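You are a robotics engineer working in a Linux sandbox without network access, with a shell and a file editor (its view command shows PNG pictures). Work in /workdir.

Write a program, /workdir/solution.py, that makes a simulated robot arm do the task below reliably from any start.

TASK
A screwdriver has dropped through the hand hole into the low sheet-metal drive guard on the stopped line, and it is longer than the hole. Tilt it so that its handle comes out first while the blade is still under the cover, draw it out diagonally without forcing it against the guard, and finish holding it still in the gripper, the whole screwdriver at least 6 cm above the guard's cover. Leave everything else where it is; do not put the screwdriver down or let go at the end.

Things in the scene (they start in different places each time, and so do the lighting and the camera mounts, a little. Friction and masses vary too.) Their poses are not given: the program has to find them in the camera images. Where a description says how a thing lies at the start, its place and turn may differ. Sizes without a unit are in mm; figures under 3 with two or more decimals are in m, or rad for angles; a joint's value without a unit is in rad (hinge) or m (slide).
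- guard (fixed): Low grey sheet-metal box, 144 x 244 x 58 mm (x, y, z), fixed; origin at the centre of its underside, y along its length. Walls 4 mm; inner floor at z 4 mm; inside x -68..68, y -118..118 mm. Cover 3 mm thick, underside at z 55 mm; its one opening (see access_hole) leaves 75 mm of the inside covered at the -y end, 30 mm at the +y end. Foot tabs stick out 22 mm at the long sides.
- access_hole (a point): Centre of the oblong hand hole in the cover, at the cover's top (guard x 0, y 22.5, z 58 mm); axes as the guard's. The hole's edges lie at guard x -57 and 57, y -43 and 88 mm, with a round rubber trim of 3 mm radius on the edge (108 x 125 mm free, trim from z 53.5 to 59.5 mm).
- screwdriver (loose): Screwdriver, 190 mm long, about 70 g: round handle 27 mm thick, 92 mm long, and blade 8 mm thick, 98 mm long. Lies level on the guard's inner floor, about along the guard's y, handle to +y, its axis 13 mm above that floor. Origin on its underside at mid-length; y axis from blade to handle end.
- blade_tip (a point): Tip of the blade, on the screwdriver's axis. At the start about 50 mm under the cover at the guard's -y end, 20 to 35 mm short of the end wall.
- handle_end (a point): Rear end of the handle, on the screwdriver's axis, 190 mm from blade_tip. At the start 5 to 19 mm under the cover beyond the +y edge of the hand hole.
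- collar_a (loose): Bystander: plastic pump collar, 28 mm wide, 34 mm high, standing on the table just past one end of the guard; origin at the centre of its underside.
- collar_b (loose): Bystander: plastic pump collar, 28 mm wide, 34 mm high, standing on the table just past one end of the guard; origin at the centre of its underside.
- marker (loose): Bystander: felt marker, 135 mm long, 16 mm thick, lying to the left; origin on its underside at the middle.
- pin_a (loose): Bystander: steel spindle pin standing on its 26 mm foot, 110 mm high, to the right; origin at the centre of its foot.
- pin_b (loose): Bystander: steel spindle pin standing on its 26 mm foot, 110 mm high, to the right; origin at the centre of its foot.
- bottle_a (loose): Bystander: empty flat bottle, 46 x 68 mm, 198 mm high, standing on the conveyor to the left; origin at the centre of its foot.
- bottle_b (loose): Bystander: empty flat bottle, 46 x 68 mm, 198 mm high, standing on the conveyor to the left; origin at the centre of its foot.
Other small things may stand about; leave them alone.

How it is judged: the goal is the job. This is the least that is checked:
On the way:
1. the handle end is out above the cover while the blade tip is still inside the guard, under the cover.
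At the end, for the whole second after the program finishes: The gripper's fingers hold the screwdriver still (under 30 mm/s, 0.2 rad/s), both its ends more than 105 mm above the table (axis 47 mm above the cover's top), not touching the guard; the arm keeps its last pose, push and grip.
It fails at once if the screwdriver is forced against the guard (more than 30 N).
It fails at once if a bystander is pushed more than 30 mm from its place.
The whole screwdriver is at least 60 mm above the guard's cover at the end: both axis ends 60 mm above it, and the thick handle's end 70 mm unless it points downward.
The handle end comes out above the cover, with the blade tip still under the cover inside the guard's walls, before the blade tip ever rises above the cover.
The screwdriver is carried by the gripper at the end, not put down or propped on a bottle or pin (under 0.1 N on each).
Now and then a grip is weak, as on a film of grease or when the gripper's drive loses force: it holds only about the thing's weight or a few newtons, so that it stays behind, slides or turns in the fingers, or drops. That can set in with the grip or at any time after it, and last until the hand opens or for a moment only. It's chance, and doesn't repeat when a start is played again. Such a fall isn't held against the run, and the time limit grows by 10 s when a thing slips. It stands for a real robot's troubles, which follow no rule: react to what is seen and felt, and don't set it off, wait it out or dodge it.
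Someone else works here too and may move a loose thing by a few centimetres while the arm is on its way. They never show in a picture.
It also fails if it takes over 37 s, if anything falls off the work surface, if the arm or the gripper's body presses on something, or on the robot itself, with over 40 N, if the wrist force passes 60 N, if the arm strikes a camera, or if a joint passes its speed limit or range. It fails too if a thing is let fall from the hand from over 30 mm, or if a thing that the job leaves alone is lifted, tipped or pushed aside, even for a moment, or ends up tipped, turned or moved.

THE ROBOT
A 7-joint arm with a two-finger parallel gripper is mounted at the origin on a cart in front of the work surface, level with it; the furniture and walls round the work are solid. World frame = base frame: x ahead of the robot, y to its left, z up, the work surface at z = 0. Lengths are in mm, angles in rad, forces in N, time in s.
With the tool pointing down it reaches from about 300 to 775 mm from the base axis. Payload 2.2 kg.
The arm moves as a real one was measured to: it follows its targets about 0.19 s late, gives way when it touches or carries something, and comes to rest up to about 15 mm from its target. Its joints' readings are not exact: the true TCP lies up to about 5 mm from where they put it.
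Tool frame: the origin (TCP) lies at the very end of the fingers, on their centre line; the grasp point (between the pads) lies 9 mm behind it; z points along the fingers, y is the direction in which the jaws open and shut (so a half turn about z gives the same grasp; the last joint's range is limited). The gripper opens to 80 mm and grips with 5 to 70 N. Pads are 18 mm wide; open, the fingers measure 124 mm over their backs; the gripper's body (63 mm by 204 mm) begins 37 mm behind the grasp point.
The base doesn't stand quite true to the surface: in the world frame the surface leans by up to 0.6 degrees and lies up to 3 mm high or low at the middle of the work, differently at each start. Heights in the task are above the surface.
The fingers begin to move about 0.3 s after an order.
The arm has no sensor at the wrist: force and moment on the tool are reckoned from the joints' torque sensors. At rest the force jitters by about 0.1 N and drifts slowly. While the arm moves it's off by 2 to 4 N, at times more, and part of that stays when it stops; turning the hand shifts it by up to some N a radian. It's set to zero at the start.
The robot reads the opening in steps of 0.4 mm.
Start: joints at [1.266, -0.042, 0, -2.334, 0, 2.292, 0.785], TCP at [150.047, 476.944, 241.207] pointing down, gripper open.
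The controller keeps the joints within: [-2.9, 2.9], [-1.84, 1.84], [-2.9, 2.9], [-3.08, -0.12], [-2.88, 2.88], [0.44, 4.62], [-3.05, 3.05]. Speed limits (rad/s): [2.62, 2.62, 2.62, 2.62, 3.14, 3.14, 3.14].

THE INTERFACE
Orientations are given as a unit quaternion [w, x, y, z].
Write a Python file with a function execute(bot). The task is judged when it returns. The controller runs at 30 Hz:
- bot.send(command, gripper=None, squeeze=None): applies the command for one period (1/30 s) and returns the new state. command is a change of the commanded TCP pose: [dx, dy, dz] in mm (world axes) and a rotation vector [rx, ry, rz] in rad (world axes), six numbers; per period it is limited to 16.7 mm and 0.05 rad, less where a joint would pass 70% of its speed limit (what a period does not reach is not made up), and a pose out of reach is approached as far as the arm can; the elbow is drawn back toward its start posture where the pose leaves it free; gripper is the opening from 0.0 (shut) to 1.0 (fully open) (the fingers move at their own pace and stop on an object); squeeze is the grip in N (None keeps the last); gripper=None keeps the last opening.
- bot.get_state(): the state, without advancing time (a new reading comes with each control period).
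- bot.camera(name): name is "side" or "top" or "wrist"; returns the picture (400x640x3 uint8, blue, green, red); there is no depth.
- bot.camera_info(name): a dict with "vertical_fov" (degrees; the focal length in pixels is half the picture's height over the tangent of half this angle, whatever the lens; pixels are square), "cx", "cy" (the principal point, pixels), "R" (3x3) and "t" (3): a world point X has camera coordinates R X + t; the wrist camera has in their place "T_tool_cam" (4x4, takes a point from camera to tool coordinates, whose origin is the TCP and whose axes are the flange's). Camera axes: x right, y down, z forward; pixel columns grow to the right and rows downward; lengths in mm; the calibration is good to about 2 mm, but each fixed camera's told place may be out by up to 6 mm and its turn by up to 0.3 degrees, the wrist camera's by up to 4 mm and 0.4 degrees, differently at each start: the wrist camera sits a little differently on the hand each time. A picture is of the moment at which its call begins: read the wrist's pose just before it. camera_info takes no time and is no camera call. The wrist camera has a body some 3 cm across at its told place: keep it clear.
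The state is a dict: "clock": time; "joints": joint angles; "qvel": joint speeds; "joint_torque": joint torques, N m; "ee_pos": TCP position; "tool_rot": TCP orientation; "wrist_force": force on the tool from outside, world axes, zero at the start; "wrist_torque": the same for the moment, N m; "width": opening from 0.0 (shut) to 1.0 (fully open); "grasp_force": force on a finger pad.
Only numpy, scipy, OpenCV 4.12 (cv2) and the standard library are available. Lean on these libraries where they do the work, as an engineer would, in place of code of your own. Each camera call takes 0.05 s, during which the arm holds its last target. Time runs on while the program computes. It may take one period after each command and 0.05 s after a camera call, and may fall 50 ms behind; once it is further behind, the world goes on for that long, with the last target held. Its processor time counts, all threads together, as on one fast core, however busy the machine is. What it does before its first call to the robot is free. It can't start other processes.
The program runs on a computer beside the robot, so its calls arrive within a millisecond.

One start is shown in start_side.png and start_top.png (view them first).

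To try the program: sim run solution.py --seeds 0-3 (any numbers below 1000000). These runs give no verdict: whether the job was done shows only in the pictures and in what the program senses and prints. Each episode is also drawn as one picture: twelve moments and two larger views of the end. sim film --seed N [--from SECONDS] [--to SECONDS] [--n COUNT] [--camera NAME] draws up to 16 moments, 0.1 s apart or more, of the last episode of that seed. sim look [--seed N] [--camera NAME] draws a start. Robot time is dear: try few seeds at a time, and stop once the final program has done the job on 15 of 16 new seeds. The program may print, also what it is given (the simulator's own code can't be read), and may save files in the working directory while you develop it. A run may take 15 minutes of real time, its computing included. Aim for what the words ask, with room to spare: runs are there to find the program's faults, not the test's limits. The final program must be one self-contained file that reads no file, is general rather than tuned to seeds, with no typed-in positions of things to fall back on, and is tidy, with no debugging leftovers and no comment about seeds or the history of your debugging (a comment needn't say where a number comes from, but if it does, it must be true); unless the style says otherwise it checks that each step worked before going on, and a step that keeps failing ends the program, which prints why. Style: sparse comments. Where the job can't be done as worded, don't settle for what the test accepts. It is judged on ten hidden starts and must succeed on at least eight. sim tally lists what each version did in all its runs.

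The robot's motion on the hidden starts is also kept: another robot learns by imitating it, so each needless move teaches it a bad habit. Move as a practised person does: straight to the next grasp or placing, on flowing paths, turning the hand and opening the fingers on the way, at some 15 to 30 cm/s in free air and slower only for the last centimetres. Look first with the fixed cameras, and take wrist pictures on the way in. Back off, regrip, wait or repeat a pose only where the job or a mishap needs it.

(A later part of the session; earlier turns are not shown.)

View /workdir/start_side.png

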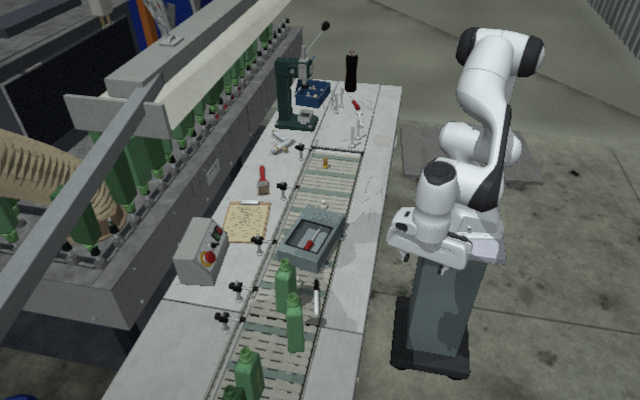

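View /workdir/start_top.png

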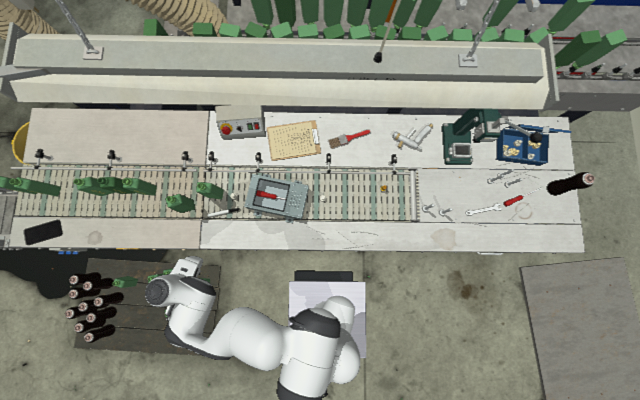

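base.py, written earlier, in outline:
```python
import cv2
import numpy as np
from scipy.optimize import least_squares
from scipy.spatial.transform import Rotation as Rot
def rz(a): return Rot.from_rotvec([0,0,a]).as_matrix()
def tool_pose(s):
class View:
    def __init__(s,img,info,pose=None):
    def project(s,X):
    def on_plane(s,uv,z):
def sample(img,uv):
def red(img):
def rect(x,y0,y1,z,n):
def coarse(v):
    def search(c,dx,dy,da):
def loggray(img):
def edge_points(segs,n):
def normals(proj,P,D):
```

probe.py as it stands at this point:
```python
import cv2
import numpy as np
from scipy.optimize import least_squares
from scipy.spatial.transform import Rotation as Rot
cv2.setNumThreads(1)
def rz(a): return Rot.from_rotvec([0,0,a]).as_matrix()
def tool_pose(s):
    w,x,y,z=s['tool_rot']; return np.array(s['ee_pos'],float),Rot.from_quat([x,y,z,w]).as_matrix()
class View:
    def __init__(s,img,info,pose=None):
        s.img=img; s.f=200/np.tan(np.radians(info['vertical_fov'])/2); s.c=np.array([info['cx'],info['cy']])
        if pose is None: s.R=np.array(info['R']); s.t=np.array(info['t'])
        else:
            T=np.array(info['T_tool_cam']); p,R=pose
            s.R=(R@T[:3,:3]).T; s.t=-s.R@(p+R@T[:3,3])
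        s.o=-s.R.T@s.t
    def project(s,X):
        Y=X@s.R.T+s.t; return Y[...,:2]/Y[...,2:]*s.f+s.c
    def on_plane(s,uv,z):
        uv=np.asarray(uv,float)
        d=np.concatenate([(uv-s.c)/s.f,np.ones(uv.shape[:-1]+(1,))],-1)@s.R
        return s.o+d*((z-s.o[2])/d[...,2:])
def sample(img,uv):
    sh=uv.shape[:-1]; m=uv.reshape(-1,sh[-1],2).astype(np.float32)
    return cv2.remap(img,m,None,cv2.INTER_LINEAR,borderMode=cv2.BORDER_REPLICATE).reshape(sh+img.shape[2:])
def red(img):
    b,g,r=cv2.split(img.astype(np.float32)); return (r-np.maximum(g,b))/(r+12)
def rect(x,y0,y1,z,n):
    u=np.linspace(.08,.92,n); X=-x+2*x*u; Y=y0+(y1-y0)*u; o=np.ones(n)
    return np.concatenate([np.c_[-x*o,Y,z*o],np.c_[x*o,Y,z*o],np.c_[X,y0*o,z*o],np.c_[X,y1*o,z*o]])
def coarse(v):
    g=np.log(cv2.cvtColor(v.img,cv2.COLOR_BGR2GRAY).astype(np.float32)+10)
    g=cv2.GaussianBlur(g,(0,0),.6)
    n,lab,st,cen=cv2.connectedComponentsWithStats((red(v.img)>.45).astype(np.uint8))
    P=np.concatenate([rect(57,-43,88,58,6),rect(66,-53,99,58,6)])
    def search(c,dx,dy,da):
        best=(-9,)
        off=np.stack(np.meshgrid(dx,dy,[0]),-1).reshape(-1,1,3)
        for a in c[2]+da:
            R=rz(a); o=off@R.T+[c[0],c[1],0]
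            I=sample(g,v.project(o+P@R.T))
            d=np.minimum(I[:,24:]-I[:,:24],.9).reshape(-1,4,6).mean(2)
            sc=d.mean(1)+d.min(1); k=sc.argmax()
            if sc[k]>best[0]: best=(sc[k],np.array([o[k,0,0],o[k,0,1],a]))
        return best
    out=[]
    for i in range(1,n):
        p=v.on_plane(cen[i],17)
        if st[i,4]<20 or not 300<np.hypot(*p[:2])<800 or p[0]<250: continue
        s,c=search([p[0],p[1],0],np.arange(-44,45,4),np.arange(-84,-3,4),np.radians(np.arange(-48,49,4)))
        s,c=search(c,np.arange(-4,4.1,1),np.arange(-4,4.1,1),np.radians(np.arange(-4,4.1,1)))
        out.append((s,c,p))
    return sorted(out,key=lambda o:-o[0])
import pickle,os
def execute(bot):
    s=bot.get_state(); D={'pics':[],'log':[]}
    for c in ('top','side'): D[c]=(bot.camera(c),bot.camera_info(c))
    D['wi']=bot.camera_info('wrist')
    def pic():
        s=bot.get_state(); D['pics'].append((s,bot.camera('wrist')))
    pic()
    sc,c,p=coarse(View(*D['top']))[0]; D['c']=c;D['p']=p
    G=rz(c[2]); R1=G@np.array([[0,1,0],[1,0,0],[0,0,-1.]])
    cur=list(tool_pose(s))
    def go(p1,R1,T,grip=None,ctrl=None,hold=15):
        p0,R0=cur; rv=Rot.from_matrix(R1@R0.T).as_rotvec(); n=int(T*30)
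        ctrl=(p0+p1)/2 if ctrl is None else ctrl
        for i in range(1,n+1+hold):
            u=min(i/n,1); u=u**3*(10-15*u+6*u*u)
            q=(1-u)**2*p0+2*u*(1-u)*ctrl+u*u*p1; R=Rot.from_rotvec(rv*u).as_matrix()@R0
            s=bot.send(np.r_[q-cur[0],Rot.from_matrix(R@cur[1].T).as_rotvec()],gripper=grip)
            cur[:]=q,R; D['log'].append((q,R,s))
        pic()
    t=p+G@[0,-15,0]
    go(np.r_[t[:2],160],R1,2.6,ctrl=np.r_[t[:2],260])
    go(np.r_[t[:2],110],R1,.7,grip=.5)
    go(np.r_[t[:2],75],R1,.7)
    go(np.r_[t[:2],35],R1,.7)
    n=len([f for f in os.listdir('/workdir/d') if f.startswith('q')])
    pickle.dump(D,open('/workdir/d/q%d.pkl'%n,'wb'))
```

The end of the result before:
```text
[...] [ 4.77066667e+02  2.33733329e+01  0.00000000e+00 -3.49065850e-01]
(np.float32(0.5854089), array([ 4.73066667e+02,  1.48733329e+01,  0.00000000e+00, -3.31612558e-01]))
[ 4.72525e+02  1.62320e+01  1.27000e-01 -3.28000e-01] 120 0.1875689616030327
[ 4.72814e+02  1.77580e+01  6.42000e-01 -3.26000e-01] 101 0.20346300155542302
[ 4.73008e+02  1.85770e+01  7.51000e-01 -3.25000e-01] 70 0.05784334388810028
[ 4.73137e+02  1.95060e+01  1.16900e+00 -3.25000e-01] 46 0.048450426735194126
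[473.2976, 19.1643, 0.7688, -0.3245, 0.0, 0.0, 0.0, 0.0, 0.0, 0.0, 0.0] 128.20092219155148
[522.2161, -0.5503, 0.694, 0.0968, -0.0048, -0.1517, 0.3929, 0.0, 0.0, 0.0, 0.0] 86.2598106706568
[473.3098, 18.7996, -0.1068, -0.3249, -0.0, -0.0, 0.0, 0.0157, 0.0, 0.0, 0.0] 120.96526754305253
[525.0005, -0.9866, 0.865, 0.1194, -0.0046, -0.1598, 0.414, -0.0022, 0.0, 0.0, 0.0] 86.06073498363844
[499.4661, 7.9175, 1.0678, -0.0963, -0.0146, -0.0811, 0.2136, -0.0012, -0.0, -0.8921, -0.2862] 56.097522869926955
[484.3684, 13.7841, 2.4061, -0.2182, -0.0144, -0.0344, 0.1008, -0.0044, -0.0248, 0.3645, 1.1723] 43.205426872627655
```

```bash
cd /workdir; cat >> base.py <<'E'
def box(x,y0,y1,z): 
    c=[[-x,y1,z],[x,y1,z],[x,y0,z],[-x,y0,z]]; return [[c[i],c[(i+1)%4]] for i in range(4)]
TP,TD=edge_points(box(59.6,-45.6,90.6,58),30)
def gsearch(v,g,x):
    Q=np.concatenate([rect(57,-43,88,57,8),rect(63,-49,94,58,8),rect(51,-37,82,57,8)]);best=(-9,)
    off=np.stack(np.meshgrid(np.arange(-21,22,1.5),np.arange(-21,22,1.5),[0]),-1).reshape(-1,1,3)
    for a in x[3]+np.radians(np.arange(-4,4.1,2)):
        I=sample(g,v.project(off+x[:3]+Q@rz(a).T)).reshape(-1,3,32)
        sc=np.clip(np.minimum(I[:,1],I[:,2])-I[:,0],-.5,.6).mean(1); i=sc.argmax()
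        if sc[i]>best[0]: best=(sc[i],np.r_[off[i,0]+x[:3],a])
    return best[1]
def gfit(v,g,x):
    for reach in (5,3,2):
        pr=lambda X,x=x:v.project(X@rz(x[3]).T+x[:3])
        uv,n=normals(pr,TP,TD); e,ok=find_edges(g,uv,n,reach)
        r=least_squares(lambda y:np.r_[((pr(TP,y)-e)*n).sum(1)[ok],(y-x)*.1],x,loss='cauchy',f_scale=.5,x_scale=[1,1,1,.01]); x=r.x
    return x,(TP[ok],e[ok],n[ok])
E
cat base.py > probe2.py; sed -n '/^import pickle,os/,/t=p+G/p' probe.py >> probe2.py; cat >> probe2.py <<'E'
    h=np.r_[c[:2],0]+G@[0,22,58]
    go(np.r_[t[:2],160],R1,2.4,ctrl=np.r_[t[:2],260])
    v=View(D['pics'][-1][1],D['wi'],tool_pose(D['pics'][-1][0])); g=loggray(v.img)
    x,_=gfit(v,g,gsearch(v,g,np.r_[c[:2],0,c[2]])); print(x); G=rz(x[3]);R1=G@np.array([[0,1,0],[1,0,0],[0,0,-1.]])
    for rv,d in (([0,0,.7],110),([0,0,-.7],110),([.3,0,0],110),([-.3,0,0],130),([0,.3,0],110),([0,-.3,0],110),([0,0,0],70)):
        Q=Rot.from_rotvec(G@rv).as_matrix()
        go(h+Q@G@[-12,-5,d],Q@R1,1.3,hold=12)
    t=t+x[:3]-np.r_[c[:2],0]+[2.5,1,0]
    go(np.r_[t[:2],70],R1,.9,grip=.5)
    go(np.r_[t[:2],24+x[2]],R1,.9)
    f0=bot.get_state()['wrist_force']
    for i in range(90):
        s=bot.send([0,0,-.25,0,0,0]); cur[0]=cur[0]-[0,0,.25]
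        if i%2==0: print(round(cur[0][2],2),s['ee_pos'].round(2),(s['wrist_force']-f0).round(1),s['wrist_torque'].round(2))
        if s['wrist_force'][2]-f0[2]>10: break
    pic()
    for i in range(30):
        s=bot.send([0]*6,gripper=0,squeeze=30)
        if i%2==0: print(round(s['width']*80,1),round(s['grasp_force'],1),s['ee_pos'].round(2),(s['wrist_force']-f0).round(1))
    pic()
    go(cur[0]+G@[0,-8,8],R1,.8); s=bot.get_state(); print(s['width']*80,s['grasp_force'],s['wrist_force']-f0)
    n=len([f for f in os.listdir('/workdir/d') if f.startswith('r')])
    pickle.dump(D,open('/workdir/d/r%d.pkl'%n,'wb'))
E
sim run probe2.py --seeds 3-4
```

```text
seed 3: ran (25.0 s)
  peaks (forces smoothed over 0.04 s; joint_speed as a share of its limit): {'wrist_N': 8.7, 'joint_speed': 0.55}
  printed:
    [ 4.76249662e+02 -3.25660612e+01  1.96547212e-01  6.82090707e-02]
    23.95 [457.94  18.3   30.35] [0.1 0.  0.1] [-0.09 -0.02  0.01]
    23.45 [457.94  18.3   30.35] [0.3 0.1 0.2] [-0.09 -0.04  0.  ]
    22.95 [457.93  18.31  30.33] [ 0.3 -0.4 -0.1] [-0.12 -0.02  0.01]
    22.45 [457.93  18.32  30.22] [ 0.3 -0.4 -0.2] [-0.14 -0.01  0.01]
    21.95 [457.94  18.33  30.04] [ 0.7 -0.4 -0.1] [-0.13 -0.03  0.01]
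    21.45 [457.96  18.34  29.81] [0.9 0.5 0. ] [-0.08 -0.03 -0.02]
    20.95 [458.01  18.35  29.58] [-0.   1.2 -0. ] [-0.06  0.05  0.03]
    20.45 [458.1   18.36  29.36] [-0.1  0.8 -0. ] [-0.06  0.04  0.03]
    19.95 [458.21  18.38  29.11] [0.7 1.4 0.1] [-0.03  0.   -0.01]
    19.45 [458.33  18.4   28.85] [0.1 1.3 0.5] [-0.03  0.04  0.03]
    18.95 [458.47  18.42  28.57] [0.4 0.7 0.4] [-0.09  0.01  0.01]
    18.45 [458.62  18.44  28.28] [-0.8  0.6  0.5] [-0.1   0.1   0.06]
    17.95 [458.77  18.47  27.99] [-0.2  0.7  0.7] [-0.07  0.05  0.05]
    17.45 [458.93  18.49  27.69] [-1.1  0.4  1.3] [-0.08  0.11  0.08]
    16.95 [459.09  18.51  27.4 ] [-1.3  0.2  1.8] [-0.07  0.13  0.08]
    16.45 [459.25  18.54  27.1 ] [-1.2 -0.4  2.7] [-0.08  0.13  0.1 ]
    15.95 [459.42  18.56  26.8 ] [-1.1  0.1  3.3] [-0.04  0.12  0.08]
    15.45 [459.58  18.58  26.51] [-1.  -0.5  2.8] [-0.09  0.11  0.09]
    14.95 [459.75  18.6   26.22] [-1.  -0.6  1.7] [-0.16  0.13  0.08]
    14.45 [459.91  18.62  25.92] [-0.6 -0.7  2.4] [-0.13  0.1   0.07]
    13.95 [460.08  18.64  25.64] [-0.5 -1.   1.7] [-0.19  0.08  0.07]
    13.45 [460.25  18.66  25.34] [ 0.3 -0.   2.8] [-0.11  0.04  0.02]
    12.95 [460.41  18.68  25.06] [-0.   0.2  3.3] [-0.07  0.06  0.05]
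    12.45 [460.58  18.7   24.78] [0.2 1.  2.9] [-0.04  0.06  0.04]
    11.95 [460.73  18.72  24.5 ] [1.  1.4 3.9] [0.03 0.   0.01]
    11.45 [460.89  18.74  24.24] [0.3 2.5 4.1] [0.1  0.07 0.04]
    10.95 [461.04  18.76  23.98] [0.1 2.5 4.8] [0.13 0.07 0.04]
    10.45 [461.18  18.77  23.73] [-0.6  2.1  3.9] [0.05 0.14 0.06]
    9.95 [461.33  18.79  23.48] [-0.7  0.8  3.9] [-0.03  0.14  0.09]
    9.45 [461.48  18.8   23.23] [-1.3  0.5  4.4] [-0.04  0.17  0.12]
    8.95 [461.64  18.82  22.96] [-1.5 -0.   3.7] [-0.11  0.2   0.12]
    8.45 [461.8   18.84  22.69] [-2.7  1.1  4.1] [-0.02  0.27  0.17]
    7.95 [461.96  18.86  22.42] [-1.7  1.5  3.2] [-0.05  0.21  0.13]
    7.45 [462.14  18.87  22.14] [-0.8  1.3  2.4] [-0.09  0.14  0.1 ]
    6.95 [462.31  18.89  21.84] [-0.4  0.7  3.7] [-0.09  0.12  0.07]
    6.45 [462.58  18.92  21.52] [1.6 0.3 1.2] [-0.1  -0.27  0.04]
    5.95 [462.81  18.95  20.67] [-0.1  0.3  5.1] [-0.06  0.1   0.08]
    5.45 [463.22  18.98  20.29] [ 0.5 -0.2  2.8] [-0.1  -0.2   0.08]
    4.95 [464.35  19.06  20.17] [1.2 0.2 1.7] [-0.17 -0.26  0.09]
    4.45 [465.22  19.13  19.72] [2.9 0.5 0.9] [-0.14 -0.42  0.03]
    3.95 [465.48  19.16  18.79] [2.6 1.1 1. ] [-0.03 -0.42  0.03]
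    3.45 [465.48  19.16  17.56] [2.7 1.8 1.8] [-0.01 -0.39  0.04]
    2.95 [465.64  19.18  16.67] [1.5 0.2 1.9] [-0.09 -0.34  0.08]
    2.45 [465.67  19.18  15.9 ] [1.5 0.4 2.5] [-0.05 -0.31  0.1 ]
    1.95 [465.68  19.18  15.23] [1.5 0.5 3. ] [-0.02 -0.29  0.07]
    39.9 1.8 [465.69  19.18  14.26] [2.6 0.3 2.9]
    39.9 1.8 [465.7   19.19  13.81] [ 3.6 -0.9  2.5]
    39.9 1.8 [465.7   19.19  13.48] [ 3.1 -0.1  2.1]
    39.9 1.8 [465.7   19.19  13.26] [ 3.4 -0.2  2.5]
    39.9 1.8 [465.7   19.19  13.14] [ 2.8 -0.4  2.4]
    36.7 0.0 [464.98  19.18  12.26] [ 0.2  0.8 -1.6]
    30.7 0.1 [464.44  19.18  11.39] [0.9 0.6 7.3]
    25.8 26.4 [464.44  19.19  11.4 ] [1.1 0.7 7.8]
    25.8 26.3 [464.44  19.18  11.4 ] [1.1 0.7 7.8]
    25.8 26.3 [464.44  19.19  11.4 ] [1.2 0.7 8.1]
    25.8 26.3 [464.44  19.19  11.4 ] [1.2 0.8 7.9]
    25.8 26.3 [464.44  19.19  11.4 ] [1.2 0.9 7.9]
    25.8 26.3 [464.44  19.19  11.4 ] [1.2 0.8 7.8]
    25.8 26.3 [464.44  19.18  11.4 ] [1.1 0.9 7.9]
    25.8 26.3 [464.44  19.18  11.4 ] [1.2 0.9 8. ]
    25.754037267080747 26.346634054007154 [1.39671418 3.85328278 3.19302284]
seed 4: ran (24.6 s)
  peaks (forces smoothed over 0.04 s; joint_speed as a share of its limit): {'wrist_N': 17.43, 'joint_speed': 0.59}
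  printed:
    [ 4.40403390e+02 -7.81489103e+01  2.23206975e+00 -3.27366149e-01]
    25.98 [444.54 -19.23  35.5 ] [ 0.1  0.  -0.2] [-0.19 -0.42  0.09]
    25.48 [444.54 -19.23  35.5 ] [ 0.4 -0.2 -0.2] [-0.21 -0.47  0.1 ]
    24.98 [444.55 -19.23  35.47] [ 0.2 -0.2  0.1] [-0.22 -0.44  0.09]
    24.48 [444.6  -19.24  35.37] [-0.   0.3  0.4] [-0.14 -0.39  0.09]
    23.98 [444.67 -19.24  35.23] [-0.4 -0.6  0.6] [-0.26 -0.31  0.04]
    23.48 [444.77 -19.26  35.07] [-0.7 -0.6  0.2] [-0.23 -0.26  0.05]
    22.98 [444.87 -19.27  34.89] [-1.4 -0.4  0.6] [-0.2  -0.14  0.01]
    22.48 [444.98 -19.29  34.7 ] [-1.6  0.2  1.4] [-0.13 -0.14  0.01]
    21.98 [445.1  -19.3   34.51] [-1.2  1.2  1.5] [ 0.02 -0.16  0.06]
    21.48 [445.21 -19.32  34.31] [-1.2  0.3  2. ] [-0.12 -0.16  0.04]
    20.98 [445.33 -19.34  34.12] [-0.9  0.1  2.3] [-0.15 -0.21  0.06]
    20.48 [445.45 -19.36  33.9 ] [-0.5 -0.1  2. ] [-0.17 -0.27  0.08]
    19.98 [445.59 -19.38  33.66] [-0.7 -0.2  1.6] [-0.13 -0.2   0.05]
    19.48 [445.75 -19.41  33.4 ] [-0.7  0.6  2.5] [-0.04 -0.2   0.08]
    18.98 [445.94 -19.46  33.24] [-0.9  0.8  2.3] [ 0.01 -0.22  0.09]
    18.48 [446.07 -19.5   33.18] [-1.3  0.9  2.4] [ 0.02 -0.18  0.08]
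    17.98 [446.19 -19.54  33.13] [-1.7  0.8  3.2] [-0.03 -0.16  0.06]
    17.48 [446.3  -19.57  33.08] [-1.9  0.8  3.7] [-0.06 -0.16  0.06]
    16.98 [446.42 -19.62  33.03] [-1.9  1.2  4.7] [-0.02 -0.21  0.08]
    16.48 [446.57 -19.67  32.99] [-1.7  1.9  4.5] [ 0.08 -0.27  0.12]
    15.98 [446.74 -19.73  32.94] [-1.9  2.6  4.4] [ 0.21 -0.23  0.13]
    15.48 [446.91 -19.79  32.9 ] [-2.2  2.1  5.2] [ 0.13 -0.23  0.1 ]
    14.98 [447.09 -19.86  32.86] [-2.8  1.9  5.5] [ 0.07 -0.15  0.07]
    14.48 [447.28 -19.93  32.82] [-3.3  2.   5.4] [ 0.1  -0.08  0.04]
    13.98 [447.47 -20.    32.78] [-3.4  2.   6.7] [ 0.07 -0.09  0.04]
    13.48 [447.66 -20.07  32.74] [-3.6  3.5  6.2] [ 0.3  -0.08  0.07]
    12.98 [447.85 -20.14  32.69] [-2.4  1.9  5. ] [ 0.13 -0.22  0.08]
    12.48 [448.05 -20.22  32.65] [-2.6  1.3  5.7] [ 0.03 -0.21  0.05]
    11.98 [448.25 -20.29  32.6 ] [-3.   2.2  5.7] [ 0.17 -0.19  0.06]
    11.48 [448.46 -20.37  32.55] [-2.6  1.5  6.8] [ 0.01 -0.27  0.05]
    10.98 [448.66 -20.45  32.5 ] [-2.4  0.7  6.8] [-0.09 -0.3   0.04]
    10.48 [448.88 -20.53  32.45] [-2.2  1.1  7. ] [-0.03 -0.36  0.07]
    9.98 [449.15 -20.63  32.39] [-1.3  1.5  6.8] [ 0.04 -0.52  0.12]
    9.48 [449.47 -20.76  32.33] [-0.7  2.2  7.8] [ 0.12 -0.6   0.16]
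    8.98 [449.85 -20.91  32.26] [-1.1  0.2  8.1] [-0.19 -0.6   0.08]
    8.48 [450.3  -21.09  32.17] [-1.8  0.3  7.8] [-0.18 -0.49  0.02]
    7.98 [450.78 -21.29  32.08] [-2.3  0.8  7.7] [-0.08 -0.44  0.02]
    7.48 [451.3  -21.5   31.97] [-2.6 -0.   7.6] [-0.22 -0.37 -0.05]
    6.98 [451.78 -21.71  31.87] [-2.7 -0.4  9.4] [-0.36 -0.42 -0.05]
    39.9 6.6 [452.32 -21.94  31.74] [-3.1  0.2  9.3]
    39.9 6.6 [452.46 -22.01  31.71] [-4.   0.9  9.6]
    39.9 6.5 [452.52 -22.03  31.7 ] [-4.5  0.6  9.6]
    39.9 6.5 [452.54 -22.04  31.69] [-4.8  0.8  9.8]
    39.9 6.5 [452.54 -22.04  31.69] [-4.7  0.7  9.7]
    36.7 6.5 [452.93 -21.81  31.85] [-3.5  1.1  9.3]
    30.7 7.0 [453.55 -21.32  32.12] [-3.2  0.9  9.6]
    24.3 8.0 [453.89 -20.65  32.27] [-3.   1.5 11.2]
    18.0 7.5 [454.47 -20.08  32.53] [-0.5  2.2 10.1]
    11.3 7.1 [455.1  -19.57  32.82] [-2.2  2.4  9.6]
    4.6 7.8 [455.54 -19.    33.01] [-1.7  2.9 11.7]
    1.1 8.6 [455.64 -18.61  33.05] [-2.5  2.6 13.7]
    0.4 8.7 [455.64 -18.55  33.05] [-2.2  2.5 14.6]
    0.4 8.7 [455.64 -18.55  33.05] [-2.2  2.6 14.7]
    0.4 8.7 [455.64 -18.55  33.05] [-2.3  2.7 14.7]
    0.3527950310559006 6.9208583540785185 [-1.26666122  4.95449264 10.95297715]
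seed 3 drawn, picture: /workdir/pics/film_5_3.png
seed 4 drawn, picture: /workdir/pics/film_5_4.png
2 run
```

```bash
cd /workdir; cat > t.py <<'E'
from base import *
import pickle
L=[]
for k in range(2):
    D=pickle.load(open('d/r%d.pkl'%k,'rb'))
    L+=[p[1] for p in D['pics'][2:]]
    for q,R,s in D['log'][330:640:8]+D['log'][-40::5]:
        p,Rm=tool_pose(s)
        print(round(s['clock'],2),q.round(1),(p-q).round(1),np.degrees(Rot.from_matrix(Rm@R.T).as_rotvec()).round(2),s['wrist_force'].round(1),s['joints'].round(2))
print(len(L))
cv2.imwrite('v.png',np.vstack([np.hstack([cv2.resize(x,(480,300)) for x in L[i:i+4]]) for i in range(0,24,4)]))
E
python3 t.py
```

View /workdir/v.png

```text
11.43 [458.9 -64.9 166.6] [-18.2  27.2   1.6] [ 0.53 -2.15  8.95] [2.  1.5 0.8] [-0.07  0.07 -0.03 -2.37  0.05  2.18 -0.75]
11.7 [458.9 -64.9 166.6] [-16.4  27.3  -0.1] [ 1.08 -1.86  8.98] [2.7 1.1 0.1] [-0.07  0.08 -0.03 -2.36  0.06  2.17 -0.76]
12.02 [457.8 -64.5 166.5] [-15.2  27.    0.2] [ 1.24 -1.29  9.  ] [3.4 1.2 0.3] [-0.07  0.08 -0.03 -2.36  0.06  2.17 -0.76]
12.28 [446.  -60.5 165.1] [-2.4 23.3  0.8] [2.74 4.56 9.13] [ 4.1 -1.1  0.9] [-0.07  0.08 -0.03 -2.37  0.06  2.18 -0.76]
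12.55 [423.7 -53.  162.6] [16.2 20.5 -4.7] [3.6  8.78 9.67] [4.1 0.1 0.8] [-0.07  0.01 -0.01 -2.5   0.05  2.39 -0.75]
12.82 [404.1 -46.3 160.3] [13.3 23.5 -5. ] [1.17 8.02 9.74] [ 3.9  1.6 -0.9] [-0.07 -0.11  0.02 -2.73 -0.05  2.71 -0.64]
13.08 [397.4 -44.  159.5] [-4.5 31.1 -4. ] [-1.2   3.73  9.68] [2.5 0.3 0.1] [-0.14 -0.21  0.1  -2.9  -0.2   2.92 -0.49]
13.35 [397.3 -44.  159.5] [-12.6  29.8  -2.4] [-2.18  2.01  9.39] [ 2.6  2.4 -0.1] [-0.19 -0.24  0.14 -2.94 -0.24  2.97 -0.44]
13.67 [397.4 -44.  159.5] [-12.4  29.3  -1.5] [-2.29  1.86  9.35] [ 2.2  2.3 -1.4] [-0.19 -0.24  0.14 -2.94 -0.24  2.97 -0.44]
13.93 [400.7 -45.1 156.1] [-15.7  30.5   1.9] [-2.74  0.04  9.39] [ 2.4  2.4 -1.6] [-0.19 -0.24  0.14 -2.94 -0.25  2.97 -0.44]
14.2 [410.3 -48.4 146. ] [-25.8  30.3  10.1] [-3.61 -4.08  8.94] [ 1.8  2.4 -0.2] [-0.17 -0.23  0.12 -2.93 -0.23  2.94 -0.46]
14.47 [421.3 -52.1 134.6] [-29.   29.6  14.5] [-3.16 -4.98  8.91] [ 0.   1.6 -0. ] [-0.12 -0.17  0.06 -2.85 -0.13  2.83 -0.55]
14.73 [427.1 -54.1 128.5] [-23.3  28.2   9.9] [-1.87 -3.19  9.05] [ 1.   0.4 -0.1] [-0.1  -0.09  0.04 -2.76 -0.05  2.73 -0.63]
15.0 [427.6 -54.3 128. ] [-16.9  27.    2.7] [-1.05 -1.38  9.12] [ 0.6 -0.   0.5] [-0.1  -0.04  0.03 -2.71 -0.03  2.7  -0.65]
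15.27 [427.6 -54.3 128. ] [-16.1  27.4   1.2] [-0.96 -1.14  9.17] [ 1.8 -0.4  0.1] [-0.09 -0.03  0.03 -2.7  -0.03  2.69 -0.66]
15.58 [431.2 -53.3 121.4] [-19.7  26.6   7.7] [-0.95 -1.13  9.18] [ 1.2 -0.4  1.2] [-0.09 -0.03  0.03 -2.7  -0.03  2.69 -0.66]
15.85 [446.9 -49.3  93. ] [-32.7  24.5  28.3] [-0.78 -0.36  9.45] [0.9 0.1 3. ] [-0.09  0.    0.03 -2.69 -0.03  2.7  -0.66]
16.12 [458.8 -46.2  71.5] [-30.4  25.7  23.9] [-0.47 -0.13 10.01] [1.5 2.  0.5] [-0.08  0.11  0.03 -2.64 -0.03  2.75 -0.66]
16.38 [459.6 -46.   70. ] [-21.7  27.6   4.4] [-0.2   0.5  10.27] [1.3 0.4 0.9] [-0.07  0.2   0.03 -2.59 -0.03  2.78 -0.66]
16.65 [459.6 -46.   70. ] [-19.2  27.4   2.7] [-0.2   0.52 10.26] [2.  2.1 0.2] [-0.07  0.21  0.03 -2.59 -0.03  2.78 -0.66]
16.97 [459.6 -46.   67.9] [-19.1  27.4   4.8] [-0.22  0.51 10.27] [1.3 1.1 0.7] [-0.07  0.21  0.03 -2.58 -0.03  2.78 -0.66]
17.23 [459.6 -46.   49.6] [-18.8  27.5  20.2] [-0.24  0.34 10.28] [2.7 0.  1.3] [-0.07  0.22  0.02 -2.58 -0.03  2.8  -0.66]
17.5 [459.6 -46.   29.6] [-19.6  27.7  21.9] [-0.17  0.05 10.25] [3.9 1.3 5.8] [-0.07  0.27  0.02 -2.58 -0.03  2.85 -0.66]
17.77 [459.6 -46.   26.2] [-16.5  27.   11.6] [-0.13 -0.1  10.16] [ 3.8 -0.2  5.2] [-0.06  0.32  0.02 -2.56 -0.03  2.89 -0.66]
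18.03 [459.6 -46.   26.2] [-15.1  26.8   9.4] [-0.14 -0.04 10.14] [ 2.6 -0.3  4.4] [-0.06  0.33  0.02 -2.56 -0.03  2.89 -0.66]
22.05 [459.5 -46.1   6.9] [-3.9 27.5 26.2] [-0.5  -2.18 10.31] [ 0.9  1.9 19.3] [-0.05  0.35  0.01 -2.54 -0.03  2.94 -0.66]
22.32 [458.5 -49.2  10.1] [-2.8 30.6 22.9] [-0.49 -2.18 10.29] [ 1.   2.7 19.2] [-0.05  0.35  0.01 -2.54 -0.03  2.94 -0.66]
22.58 [457.2 -53.1  14.2] [-1.5 34.4 18.9] [-0.48 -2.19 10.22] [ 1.4  3.5 16.5] [-0.05  0.35  0.01 -2.54 -0.03  2.94 -0.66]
22.85 [457.  -53.5  14.7] [-1.3 34.9 18.4] [-0.48 -2.2  10.19] [ 1.7  4.2 15.1] [-0.05  0.35  0.01 -2.54 -0.03  2.94 -0.66]
23.12 [457.  -53.5  14.7] [-1.3 34.8 18.4] [-0.47 -2.2  10.18] [ 1.9  4.1 15.4] [-0.05  0.35  0.01 -2.54 -0.03  2.94 -0.66]
18.2 [459.6 -46.   26.2] [-15.   26.7   9.3] [-0.15 -0.04 10.15] [ 3.1 -0.9  4.6] [-0.06  0.33  0.02 -2.56 -0.03  2.89 -0.66]
22.12 [459.4 -46.5   7.2] [-3.8 27.9 25.8] [-0.5  -2.18 10.31] [ 0.9  2.  19.1] [-0.05  0.35  0.01 -2.54 -0.03  2.94 -0.66]
22.28 [458.7 -48.6   9.5] [-3.  30.  23.5] [-0.49 -2.18 10.29] [ 1.1  2.6 19.1] [-0.05  0.35  0.01 -2.54 -0.03  2.94 -0.66]
22.45 [457.7 -51.5  12.5] [-2.  32.9 20.6] [-0.49 -2.19 10.25] [ 1.2  3.3 17.8] [-0.05  0.35  0.01 -2.54 -0.03  2.94 -0.66]
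22.62 [457.1 -53.3  14.4] [-1.4 34.6 18.7] [-0.48 -2.2  10.21] [ 1.4  3.7 16.1] [-0.05  0.35  0.01 -2.54 -0.03  2.94 -0.66]
22.78 [457.  -53.5  14.7] [-1.3 34.9 18.4] [-0.48 -2.2  10.19] [ 1.6  4.1 15.3] [-0.05  0.35  0.01 -2.54 -0.03  2.94 -0.66]
22.95 [457.  -53.5  14.7] [-1.3 34.8 18.4] [-0.47 -2.2  10.18] [ 1.9  4.2 15.1] [-0.05  0.35  0.01 -2.54 -0.03  2.94 -0.66]
23.12 [457.  -53.5  14.7] [-1.3 34.8 18.4] [-0.47 -2.2  10.18] [ 1.9  4.1 15.4] [-0.05  0.35  0.01 -2.54 -0.03  2.94 -0.66]
11.43 [494.8 -16.2 166.6] [-13.6  15.4   1.6] [ 1.   -1.51  9.01] [-2.7  0.  -3.1] [ 0.01  0.17  0.   -2.23 -0.05  2.13 -0.97]
11.7 [494.8 -16.2 166.6] [-11.   15.8  -0.6] [ 1.46 -1.03  9.03] [-3.  -0.5 -1.7] [ 0.01  0.18  0.   -2.22 -0.04  2.12 -0.97]
12.02 [493.7 -16.3 166.5] [-9.7 16.  -0.2] [ 1.4  -0.44  9.04] [-2.7 -0.3 -2.1] [ 0.01  0.18  0.   -2.22 -0.04  2.12 -0.97]
12.28 [481.2 -17.2 165.1] [ 3.9 17.3  0.2] [0.52 5.43 9.13] [-0.7  0.  -1.1] [ 0.01  0.18  0.   -2.22 -0.04  2.14 -0.98]
12.55 [457.7 -18.8 162.6] [23.6 19.5 -5.5] [-1.21  9.23  9.31] [-0.1  0.9 -1.6] [ 0.01  0.12  0.   -2.36 -0.03  2.36 -0.98]
12.82 [437.1 -20.2 160.3] [20.5 20.2 -5.9] [-2.6   7.49  9.13] [-0.1  0.6 -2.9] [ 0.   -0.01 -0.   -2.61 -0.01  2.7  -1.01]
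13.08 [430.  -20.7 159.5] [ 1.3 17.3 -5.2] [-3.09  2.71  8.76] [-1.5  0.4 -2.8] [ 0.01 -0.1  -0.01 -2.79  0.05  2.94 -1.06]
13.35 [429.9 -20.7 159.5] [-7.1 16.6 -3.6] [-3.07  0.9   8.7 ] [-0.3  0.  -4.3] [ 0.02 -0.13 -0.02 -2.84  0.07  2.99 -1.08]
13.67 [430.  -20.7 159.5] [-6.9 16.7 -2.5] [-3.05  0.74  8.69] [ 0.5  0.5 -2.8] [ 0.02 -0.13 -0.02 -2.84  0.07  2.99 -1.08]
13.93 [433.4 -20.4 156.1] [-10.4  16.4   0.9] [-2.77 -1.12  8.73] [ 0.1  0.4 -2.7] [ 0.02 -0.13 -0.02 -2.84  0.07  2.99 -1.08]
14.2 [443.6 -19.7 146. ] [-21.5  16.4   9. ] [-1.72 -4.87  8.97] [ 0.4 -0.6 -1.2] [ 0.02 -0.12 -0.02 -2.82  0.07  2.95 -1.08]
14.47 [455.1 -18.9 134.6] [-24.9  17.9  14. ] [-0.38 -5.44  9.76] [-2.8  0.6 -0.3] [ 0.02 -0.07 -0.02 -2.74  0.05  2.82 -1.07]
14.73 [461.3 -18.5 128.5] [-18.9  18.1   9.5] [ 0.31 -3.4   9.85] [-2.2 -1.  -0.6] [ 0.02  0.01 -0.02 -2.64  0.03  2.7  -1.05]
15.0 [461.8 -18.5 128. ] [-12.   18.    2.3] [ 0.39 -1.52  9.84] [-2.7 -1.4 -1.8] [ 0.02  0.05 -0.02 -2.59  0.02  2.67 -1.05]
15.27 [461.8 -18.5 128. ] [-11.   18.1   0.8] [ 0.38 -1.3   9.85] [-1.6 -1.5 -0.3] [ 0.02  0.06 -0.02 -2.58  0.02  2.66 -1.05]
15.58 [462.8 -16.  121.4] [-12.   15.9   7.3] [ 0.38 -1.29  9.85] [-1.6 -1.4 -0.7] [ 0.02  0.06 -0.02 -2.58  0.02  2.66 -1.05]
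15.85 [466.9  -5.6  93. ] [-18.4   9.2  26.8] [ 0.43 -0.32  9.79] [-1.6 -0.8 -2.2] [ 0.02  0.08 -0.01 -2.58  0.02  2.67 -1.03]
16.12 [470.1   2.4  71.5] [-19.1   9.9  21.1] [0.36 0.02 9.73] [-3.  -1.6  0.8] [ 0.02  0.17  0.   -2.56  0.01  2.73 -1.01]
16.38 [470.3   2.9  70. ] [-16.4  14.9   3.1] [0.37 0.53 9.74] [-1.7 -1.5 -1.1] [ 0.03  0.23  0.01 -2.54  0.01  2.76 -1.  ]
16.65 [470.3   2.9  70. ] [-14.1  15.1   2.4] [0.36 0.46 9.74] [-3.4 -0.3 -2.1] [ 0.03  0.24  0.01 -2.53  0.01  2.76 -1.  ]
16.97 [470.3   2.9  67.8] [-13.9  15.1   4.7] [0.36 0.44 9.73] [-3.8 -0.7 -2.4] [ 0.03  0.24  0.01 -2.53  0.01  2.76 -1.  ]
17.23 [470.3   2.9  48.7] [-13.8  15.1  20.5] [0.35 0.3  9.73] [ 0.5  0.4 -0.3] [ 0.03  0.25  0.01 -2.53  0.01  2.78 -1.  ]
17.5 [470.3   2.9  27.7] [-15.7  15.   21.2] [0.33 0.2  9.71] [ 0.3 -1.4 -1.1] [ 0.03  0.3   0.01 -2.53  0.01  2.83 -1.  ]
17.77 [470.3   2.9  24.2] [-13.4  15.2   8.5] [0.32 0.2  9.71] [ 0.3 -0.1  0.6] [ 0.03  0.36  0.01 -2.51  0.01  2.87 -1.  ]
18.03 [470.3   2.9  24.2] [-12.5  15.3   6.1] [0.33 0.28 9.72] [-0.7 -0.4  1. ] [ 0.03  0.37  0.01 -2.51  0.01  2.87 -1.  ]
22.45 [470.3   2.8   1.8] [-5.9 16.4  9.6] [ 0.29 -0.35  9.79] [ 1.  -0.2  9.3] [ 0.03  0.43  0.01 -2.48  0.01  2.92 -1.  ]
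22.72 [ 4.706e+02 -4.000e-01  5.100e+00] [-6.1 19.6  6.4] [ 0.29 -0.36  9.79] [1.2 0.1 8.1] [ 0.03  0.43  0.01 -2.48  0.01  2.92 -1.  ]
22.98 [470.8  -4.5   9.2] [-6.3 23.6  2.3] [ 0.28 -0.37  9.78] [1.4 2.1 5.3] [ 0.03  0.43  0.01 -2.48  0.01  2.92 -1.  ]
23.25 [470.9  -5.1   9.7] [-6.3 24.1  1.9] [ 0.28 -0.37  9.77] [1.3 2.7 4.5] [ 0.03  0.43  0.01 -2.48  0.01  2.92 -1.  ]
23.52 [470.9  -5.1   9.7] [-6.3 24.1  1.9] [ 0.28 -0.37  9.77] [1.4 2.7 4.4] [ 0.03  0.43  0.01 -2.48  0.01  2.92 -1.  ]
18.2 [470.3   2.9  24.2] [-12.4  15.4   6.2] [0.33 0.27 9.72] [ 0.  -0.9  1.2] [ 0.03  0.37  0.01 -2.51  0.01  2.87 -1.  ]
22.52 [470.4   2.4   2.2] [-5.9 16.8  9.2] [ 0.29 -0.35  9.79] [ 1.2 -0.2  9.2] [ 0.03  0.43  0.01 -2.48  0.01  2.92 -1.  ]
22.68 [4.705e+02 2.000e-01 4.500e+00] [-6.1 19.   6.9] [ 0.29 -0.36  9.79] [ 1.1 -0.2  8.5] [ 0.03  0.43  0.01 -2.48  0.01  2.92 -1.  ]
22.85 [470.7  -2.9   7.5] [-6.2 22.   4. ] [ 0.28 -0.36  9.78] [1.2 1.4 6.5] [ 0.03  0.43  0.01 -2.48  0.01  2.92 -1.  ]
23.02 [470.8  -4.8   9.4] [-6.3 23.8  2.1] [ 0.28 -0.37  9.78] [1.4 2.1 4.9] [ 0.03  0.43  0.01 -2.48  0.01  2.92 -1.  ]
23.18 [470.9  -5.1   9.7] [-6.3 24.1  1.9] [ 0.28 -0.37  9.77] [1.3 2.7 4.7] [ 0.03  0.43  0.01 -2.48  0.01  2.92 -1.  ]
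23.35 [470.9  -5.1   9.7] [-6.3 24.1  1.9] [ 0.28 -0.37  9.77] [1.3 2.7 4.5] [ 0.03  0.43  0.01 -2.48  0.01  2.92 -1.  ]
23.52 [470.9  -5.1   9.7] [-6.3 24.1  1.9] [ 0.28 -0.37  9.77] [1.4 2.7 4.4] [ 0.03  0.43  0.01 -2.48  0.01  2.92 -1.  ]
24
```

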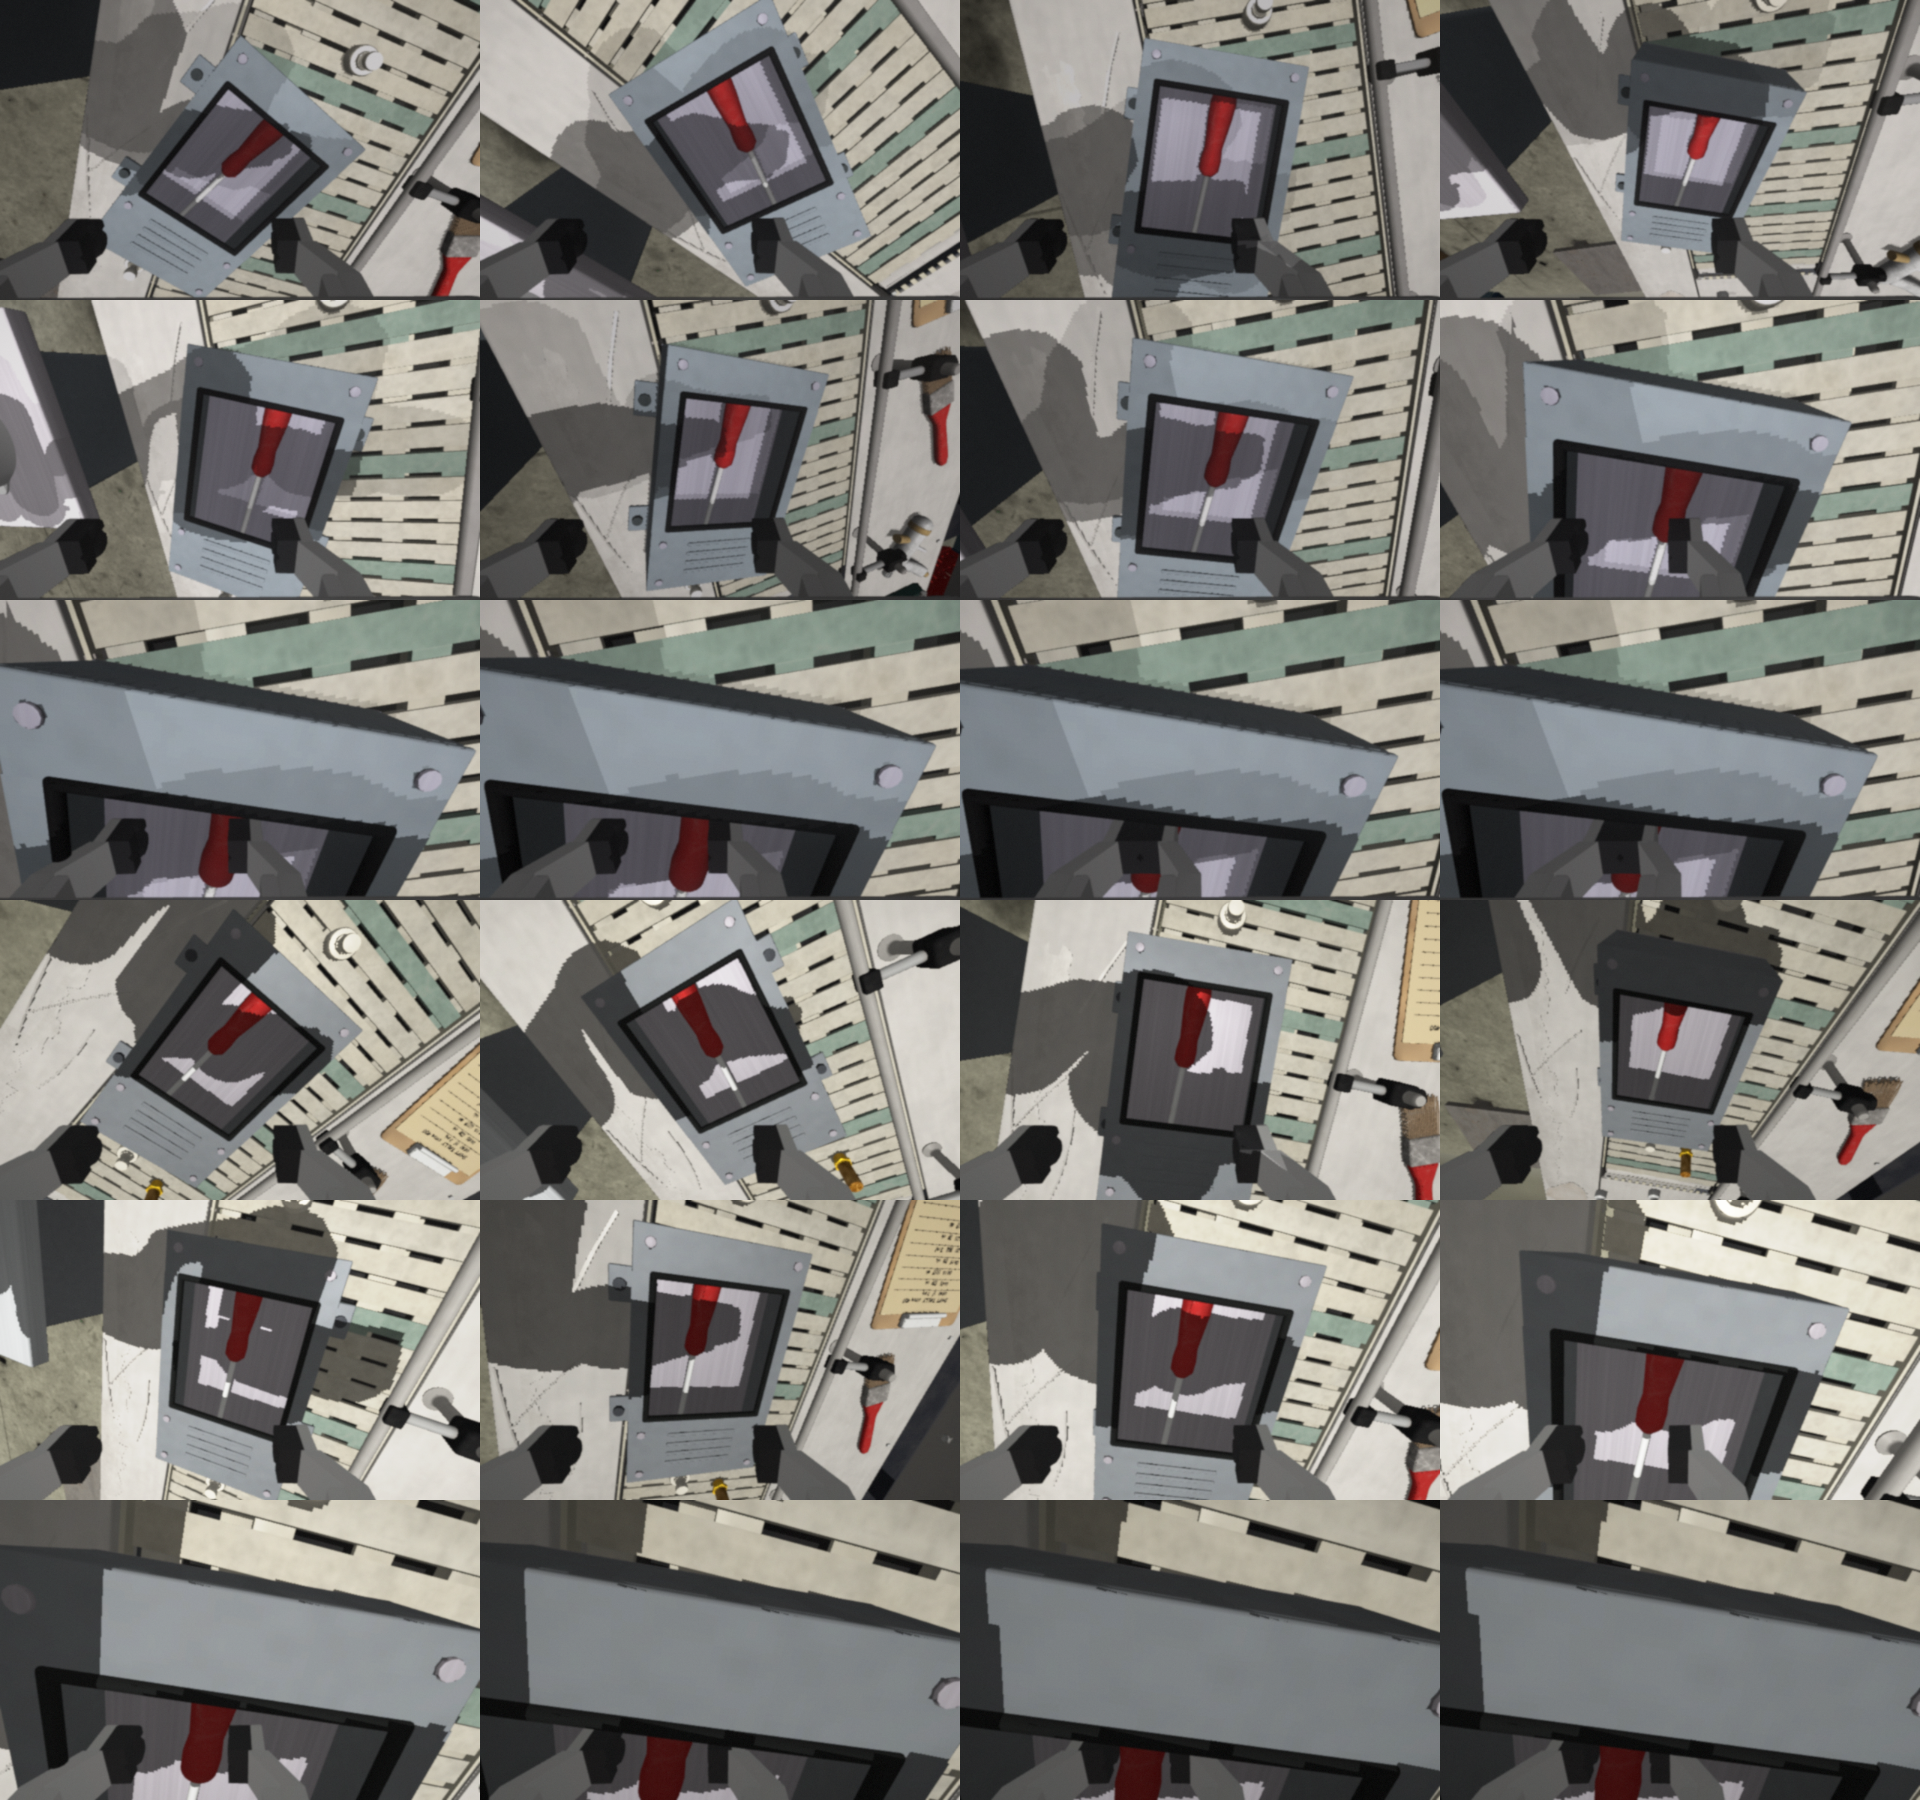

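```bash
cd /workdir; cat > t.py <<'E'
from base import *
import pickle
np.set_printoptions(suppress=True,linewidth=160)
for k in range(2):
    D=pickle.load(open('d/r%d.pkl'%k,'rb')); x0=np.r_[D['c'][:2],0,D['c'][2]]
    obs=[]
    for j,(s,img) in enumerate(D['pics'][1:10]):
        v=View(img,D['wi'],tool_pose(s)); g=loggray(img)
        x,o=gfit(v,g,gsearch(v,g,x0)); x0=x if j==0 else x0; print(x.round(3),len(o[0]))
        obs.append((tool_pose(s),o))
    T=D['wi']['T_tool_cam']
    def res(y,m):
        y=y*m; out=[]
        Rg=Rot.from_rotvec([y[4],y[5],0]).as_matrix()@rz(y[3])
        Rc=T[:3,:3]@Rot.from_rotvec(y[6:9]).as_matrix(); tc=T[:3,3]+y[9:12]
        for (p,R),(P,e,n) in obs:
            Y=((P@Rg.T+y[:3]-p)@R-tc)@Rc
            q=Y[:,:2]/Y[:,2:]; q=q*(1+y[12]*(q**2).sum(1,keepdims=True))*v.f*(1+y[13])+v.c+y[14:16]
            out.append(((q-e)*n).sum(1)+y[16])
        return np.concatenate(out+[y[4:]*.01])
    for m in ([0,0,0,0,1],[1,0,0,0,1],[1,1,0,0,1],[1,1,1,1,1],[0,0,0,0,0]):
        m=np.r_[np.ones(12),m]
        r=least_squares(res,np.r_[x,np.zeros(13)],args=(m,),loss='cauchy',f_scale=.5,x_scale='jac'); y=r.x*m
        print(y[:3].round(1),np.degrees(y[3:6]).round(2),'rot',np.degrees(y[6:9]).round(2),'t',y[9:12].round(1),y[12:].round(3),round(r.cost,1))
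E
python3 t.py
```

```text
[440.403 -78.149   2.232  -0.327] 113
[440.426 -78.43    2.49   -0.329] 117
[440.25  -78.244   2.236  -0.329] 118
[440.161 -75.442   1.007  -0.325] 113
[441.57  -81.374   3.242  -0.33 ] 112
[438.654 -79.719   4.047  -0.324] 104
[441.75  -76.375   1.477  -0.328] 117
[441.272 -76.605   3.106  -0.328] 95
[441.554 -75.906   1.691  -0.324] 67
[438.7 -77.8   4.1] [-20.12   1.15   0.55] rot [1.67 0.01 1.31] t [-6.8 -0.1 -5.3] [-0.    0.    0.    0.   -0.21] 183.0
[438.8 -77.8   4.2] [-20.04   1.06   0.55] rot [1.69 0.06 1.23] t [-7.1 -0.3 -4.5] [-0.014  0.    -0.     0.    -0.437] 181.9
[438.8 -78.1   4.2] [-20.01   0.91   0.62] rot [1.63 0.04 1.18] t [-7.2 -0.1 -3.5] [-0.014 -0.01   0.     0.     0.011] 181.6
[438.8 -78.1   4.5] [-19.88   0.74   0.68] rot [ 1.33 -0.71  1.04] t [-7.2 -0.1 -3.7] [-0.008 -0.007 -4.336  1.957 -0.354] 178.8
[438.8 -77.8   4.2] [-20.09   1.23   0.5 ] rot [1.66 0.03 1.29] t [-6.7 -0.2 -5.7] [0. 0. 0. 0. 0.] 183.7
[476.25  -32.566   0.197   0.068] 117
[476.186 -32.766   0.221   0.068] 120
[476.054 -32.742  -0.019   0.067] 120
[475.018 -32.198  -0.788   0.072] 120
[477.818 -33.934   1.395   0.064] 120
[476.321 -35.122   1.821   0.069] 114
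[476.341 -29.261  -1.078   0.07 ] 120
[476.602 -31.191   0.388   0.069] 114
[477.297 -29.927   0.359   0.069] 66
[476.3 -31.8   1. ] [ 3.24  0.96 -0.51] rot [1.38 0.62 0.94] t [-5.5 -2.3 -3.1] [-0.     0.     0.     0.    -0.525] 168.7
[476.3 -32.    1.2] [ 3.23  0.81 -0.52] rot [1.43 0.62 0.95] t [-6.1 -2.4 -1.9] [-0.026  0.     0.     0.    -0.944] 166.0
[476.3 -31.9   1.2] [ 3.23  0.86 -0.52] rot [1.46 0.62 0.94] t [-6.1 -2.4 -2.2] [-0.026  0.003  0.     0.    -1.109] 166.0
[476.1 -32.2   1.2] [ 3.23  0.63 -0.39] rot [ 0.95 -0.13  0.87] t [-6.2 -2.1 -1.6] [-0.013 -0.004 -4.031  2.864 -0.71 ] 164.6
[476.4 -31.6   0.9] [ 3.24  1.19 -0.54] rot [1.4  0.6  0.98] t [-5.1 -2.3 -3.8] [0. 0. 0. 0. 0.] 173.1
```

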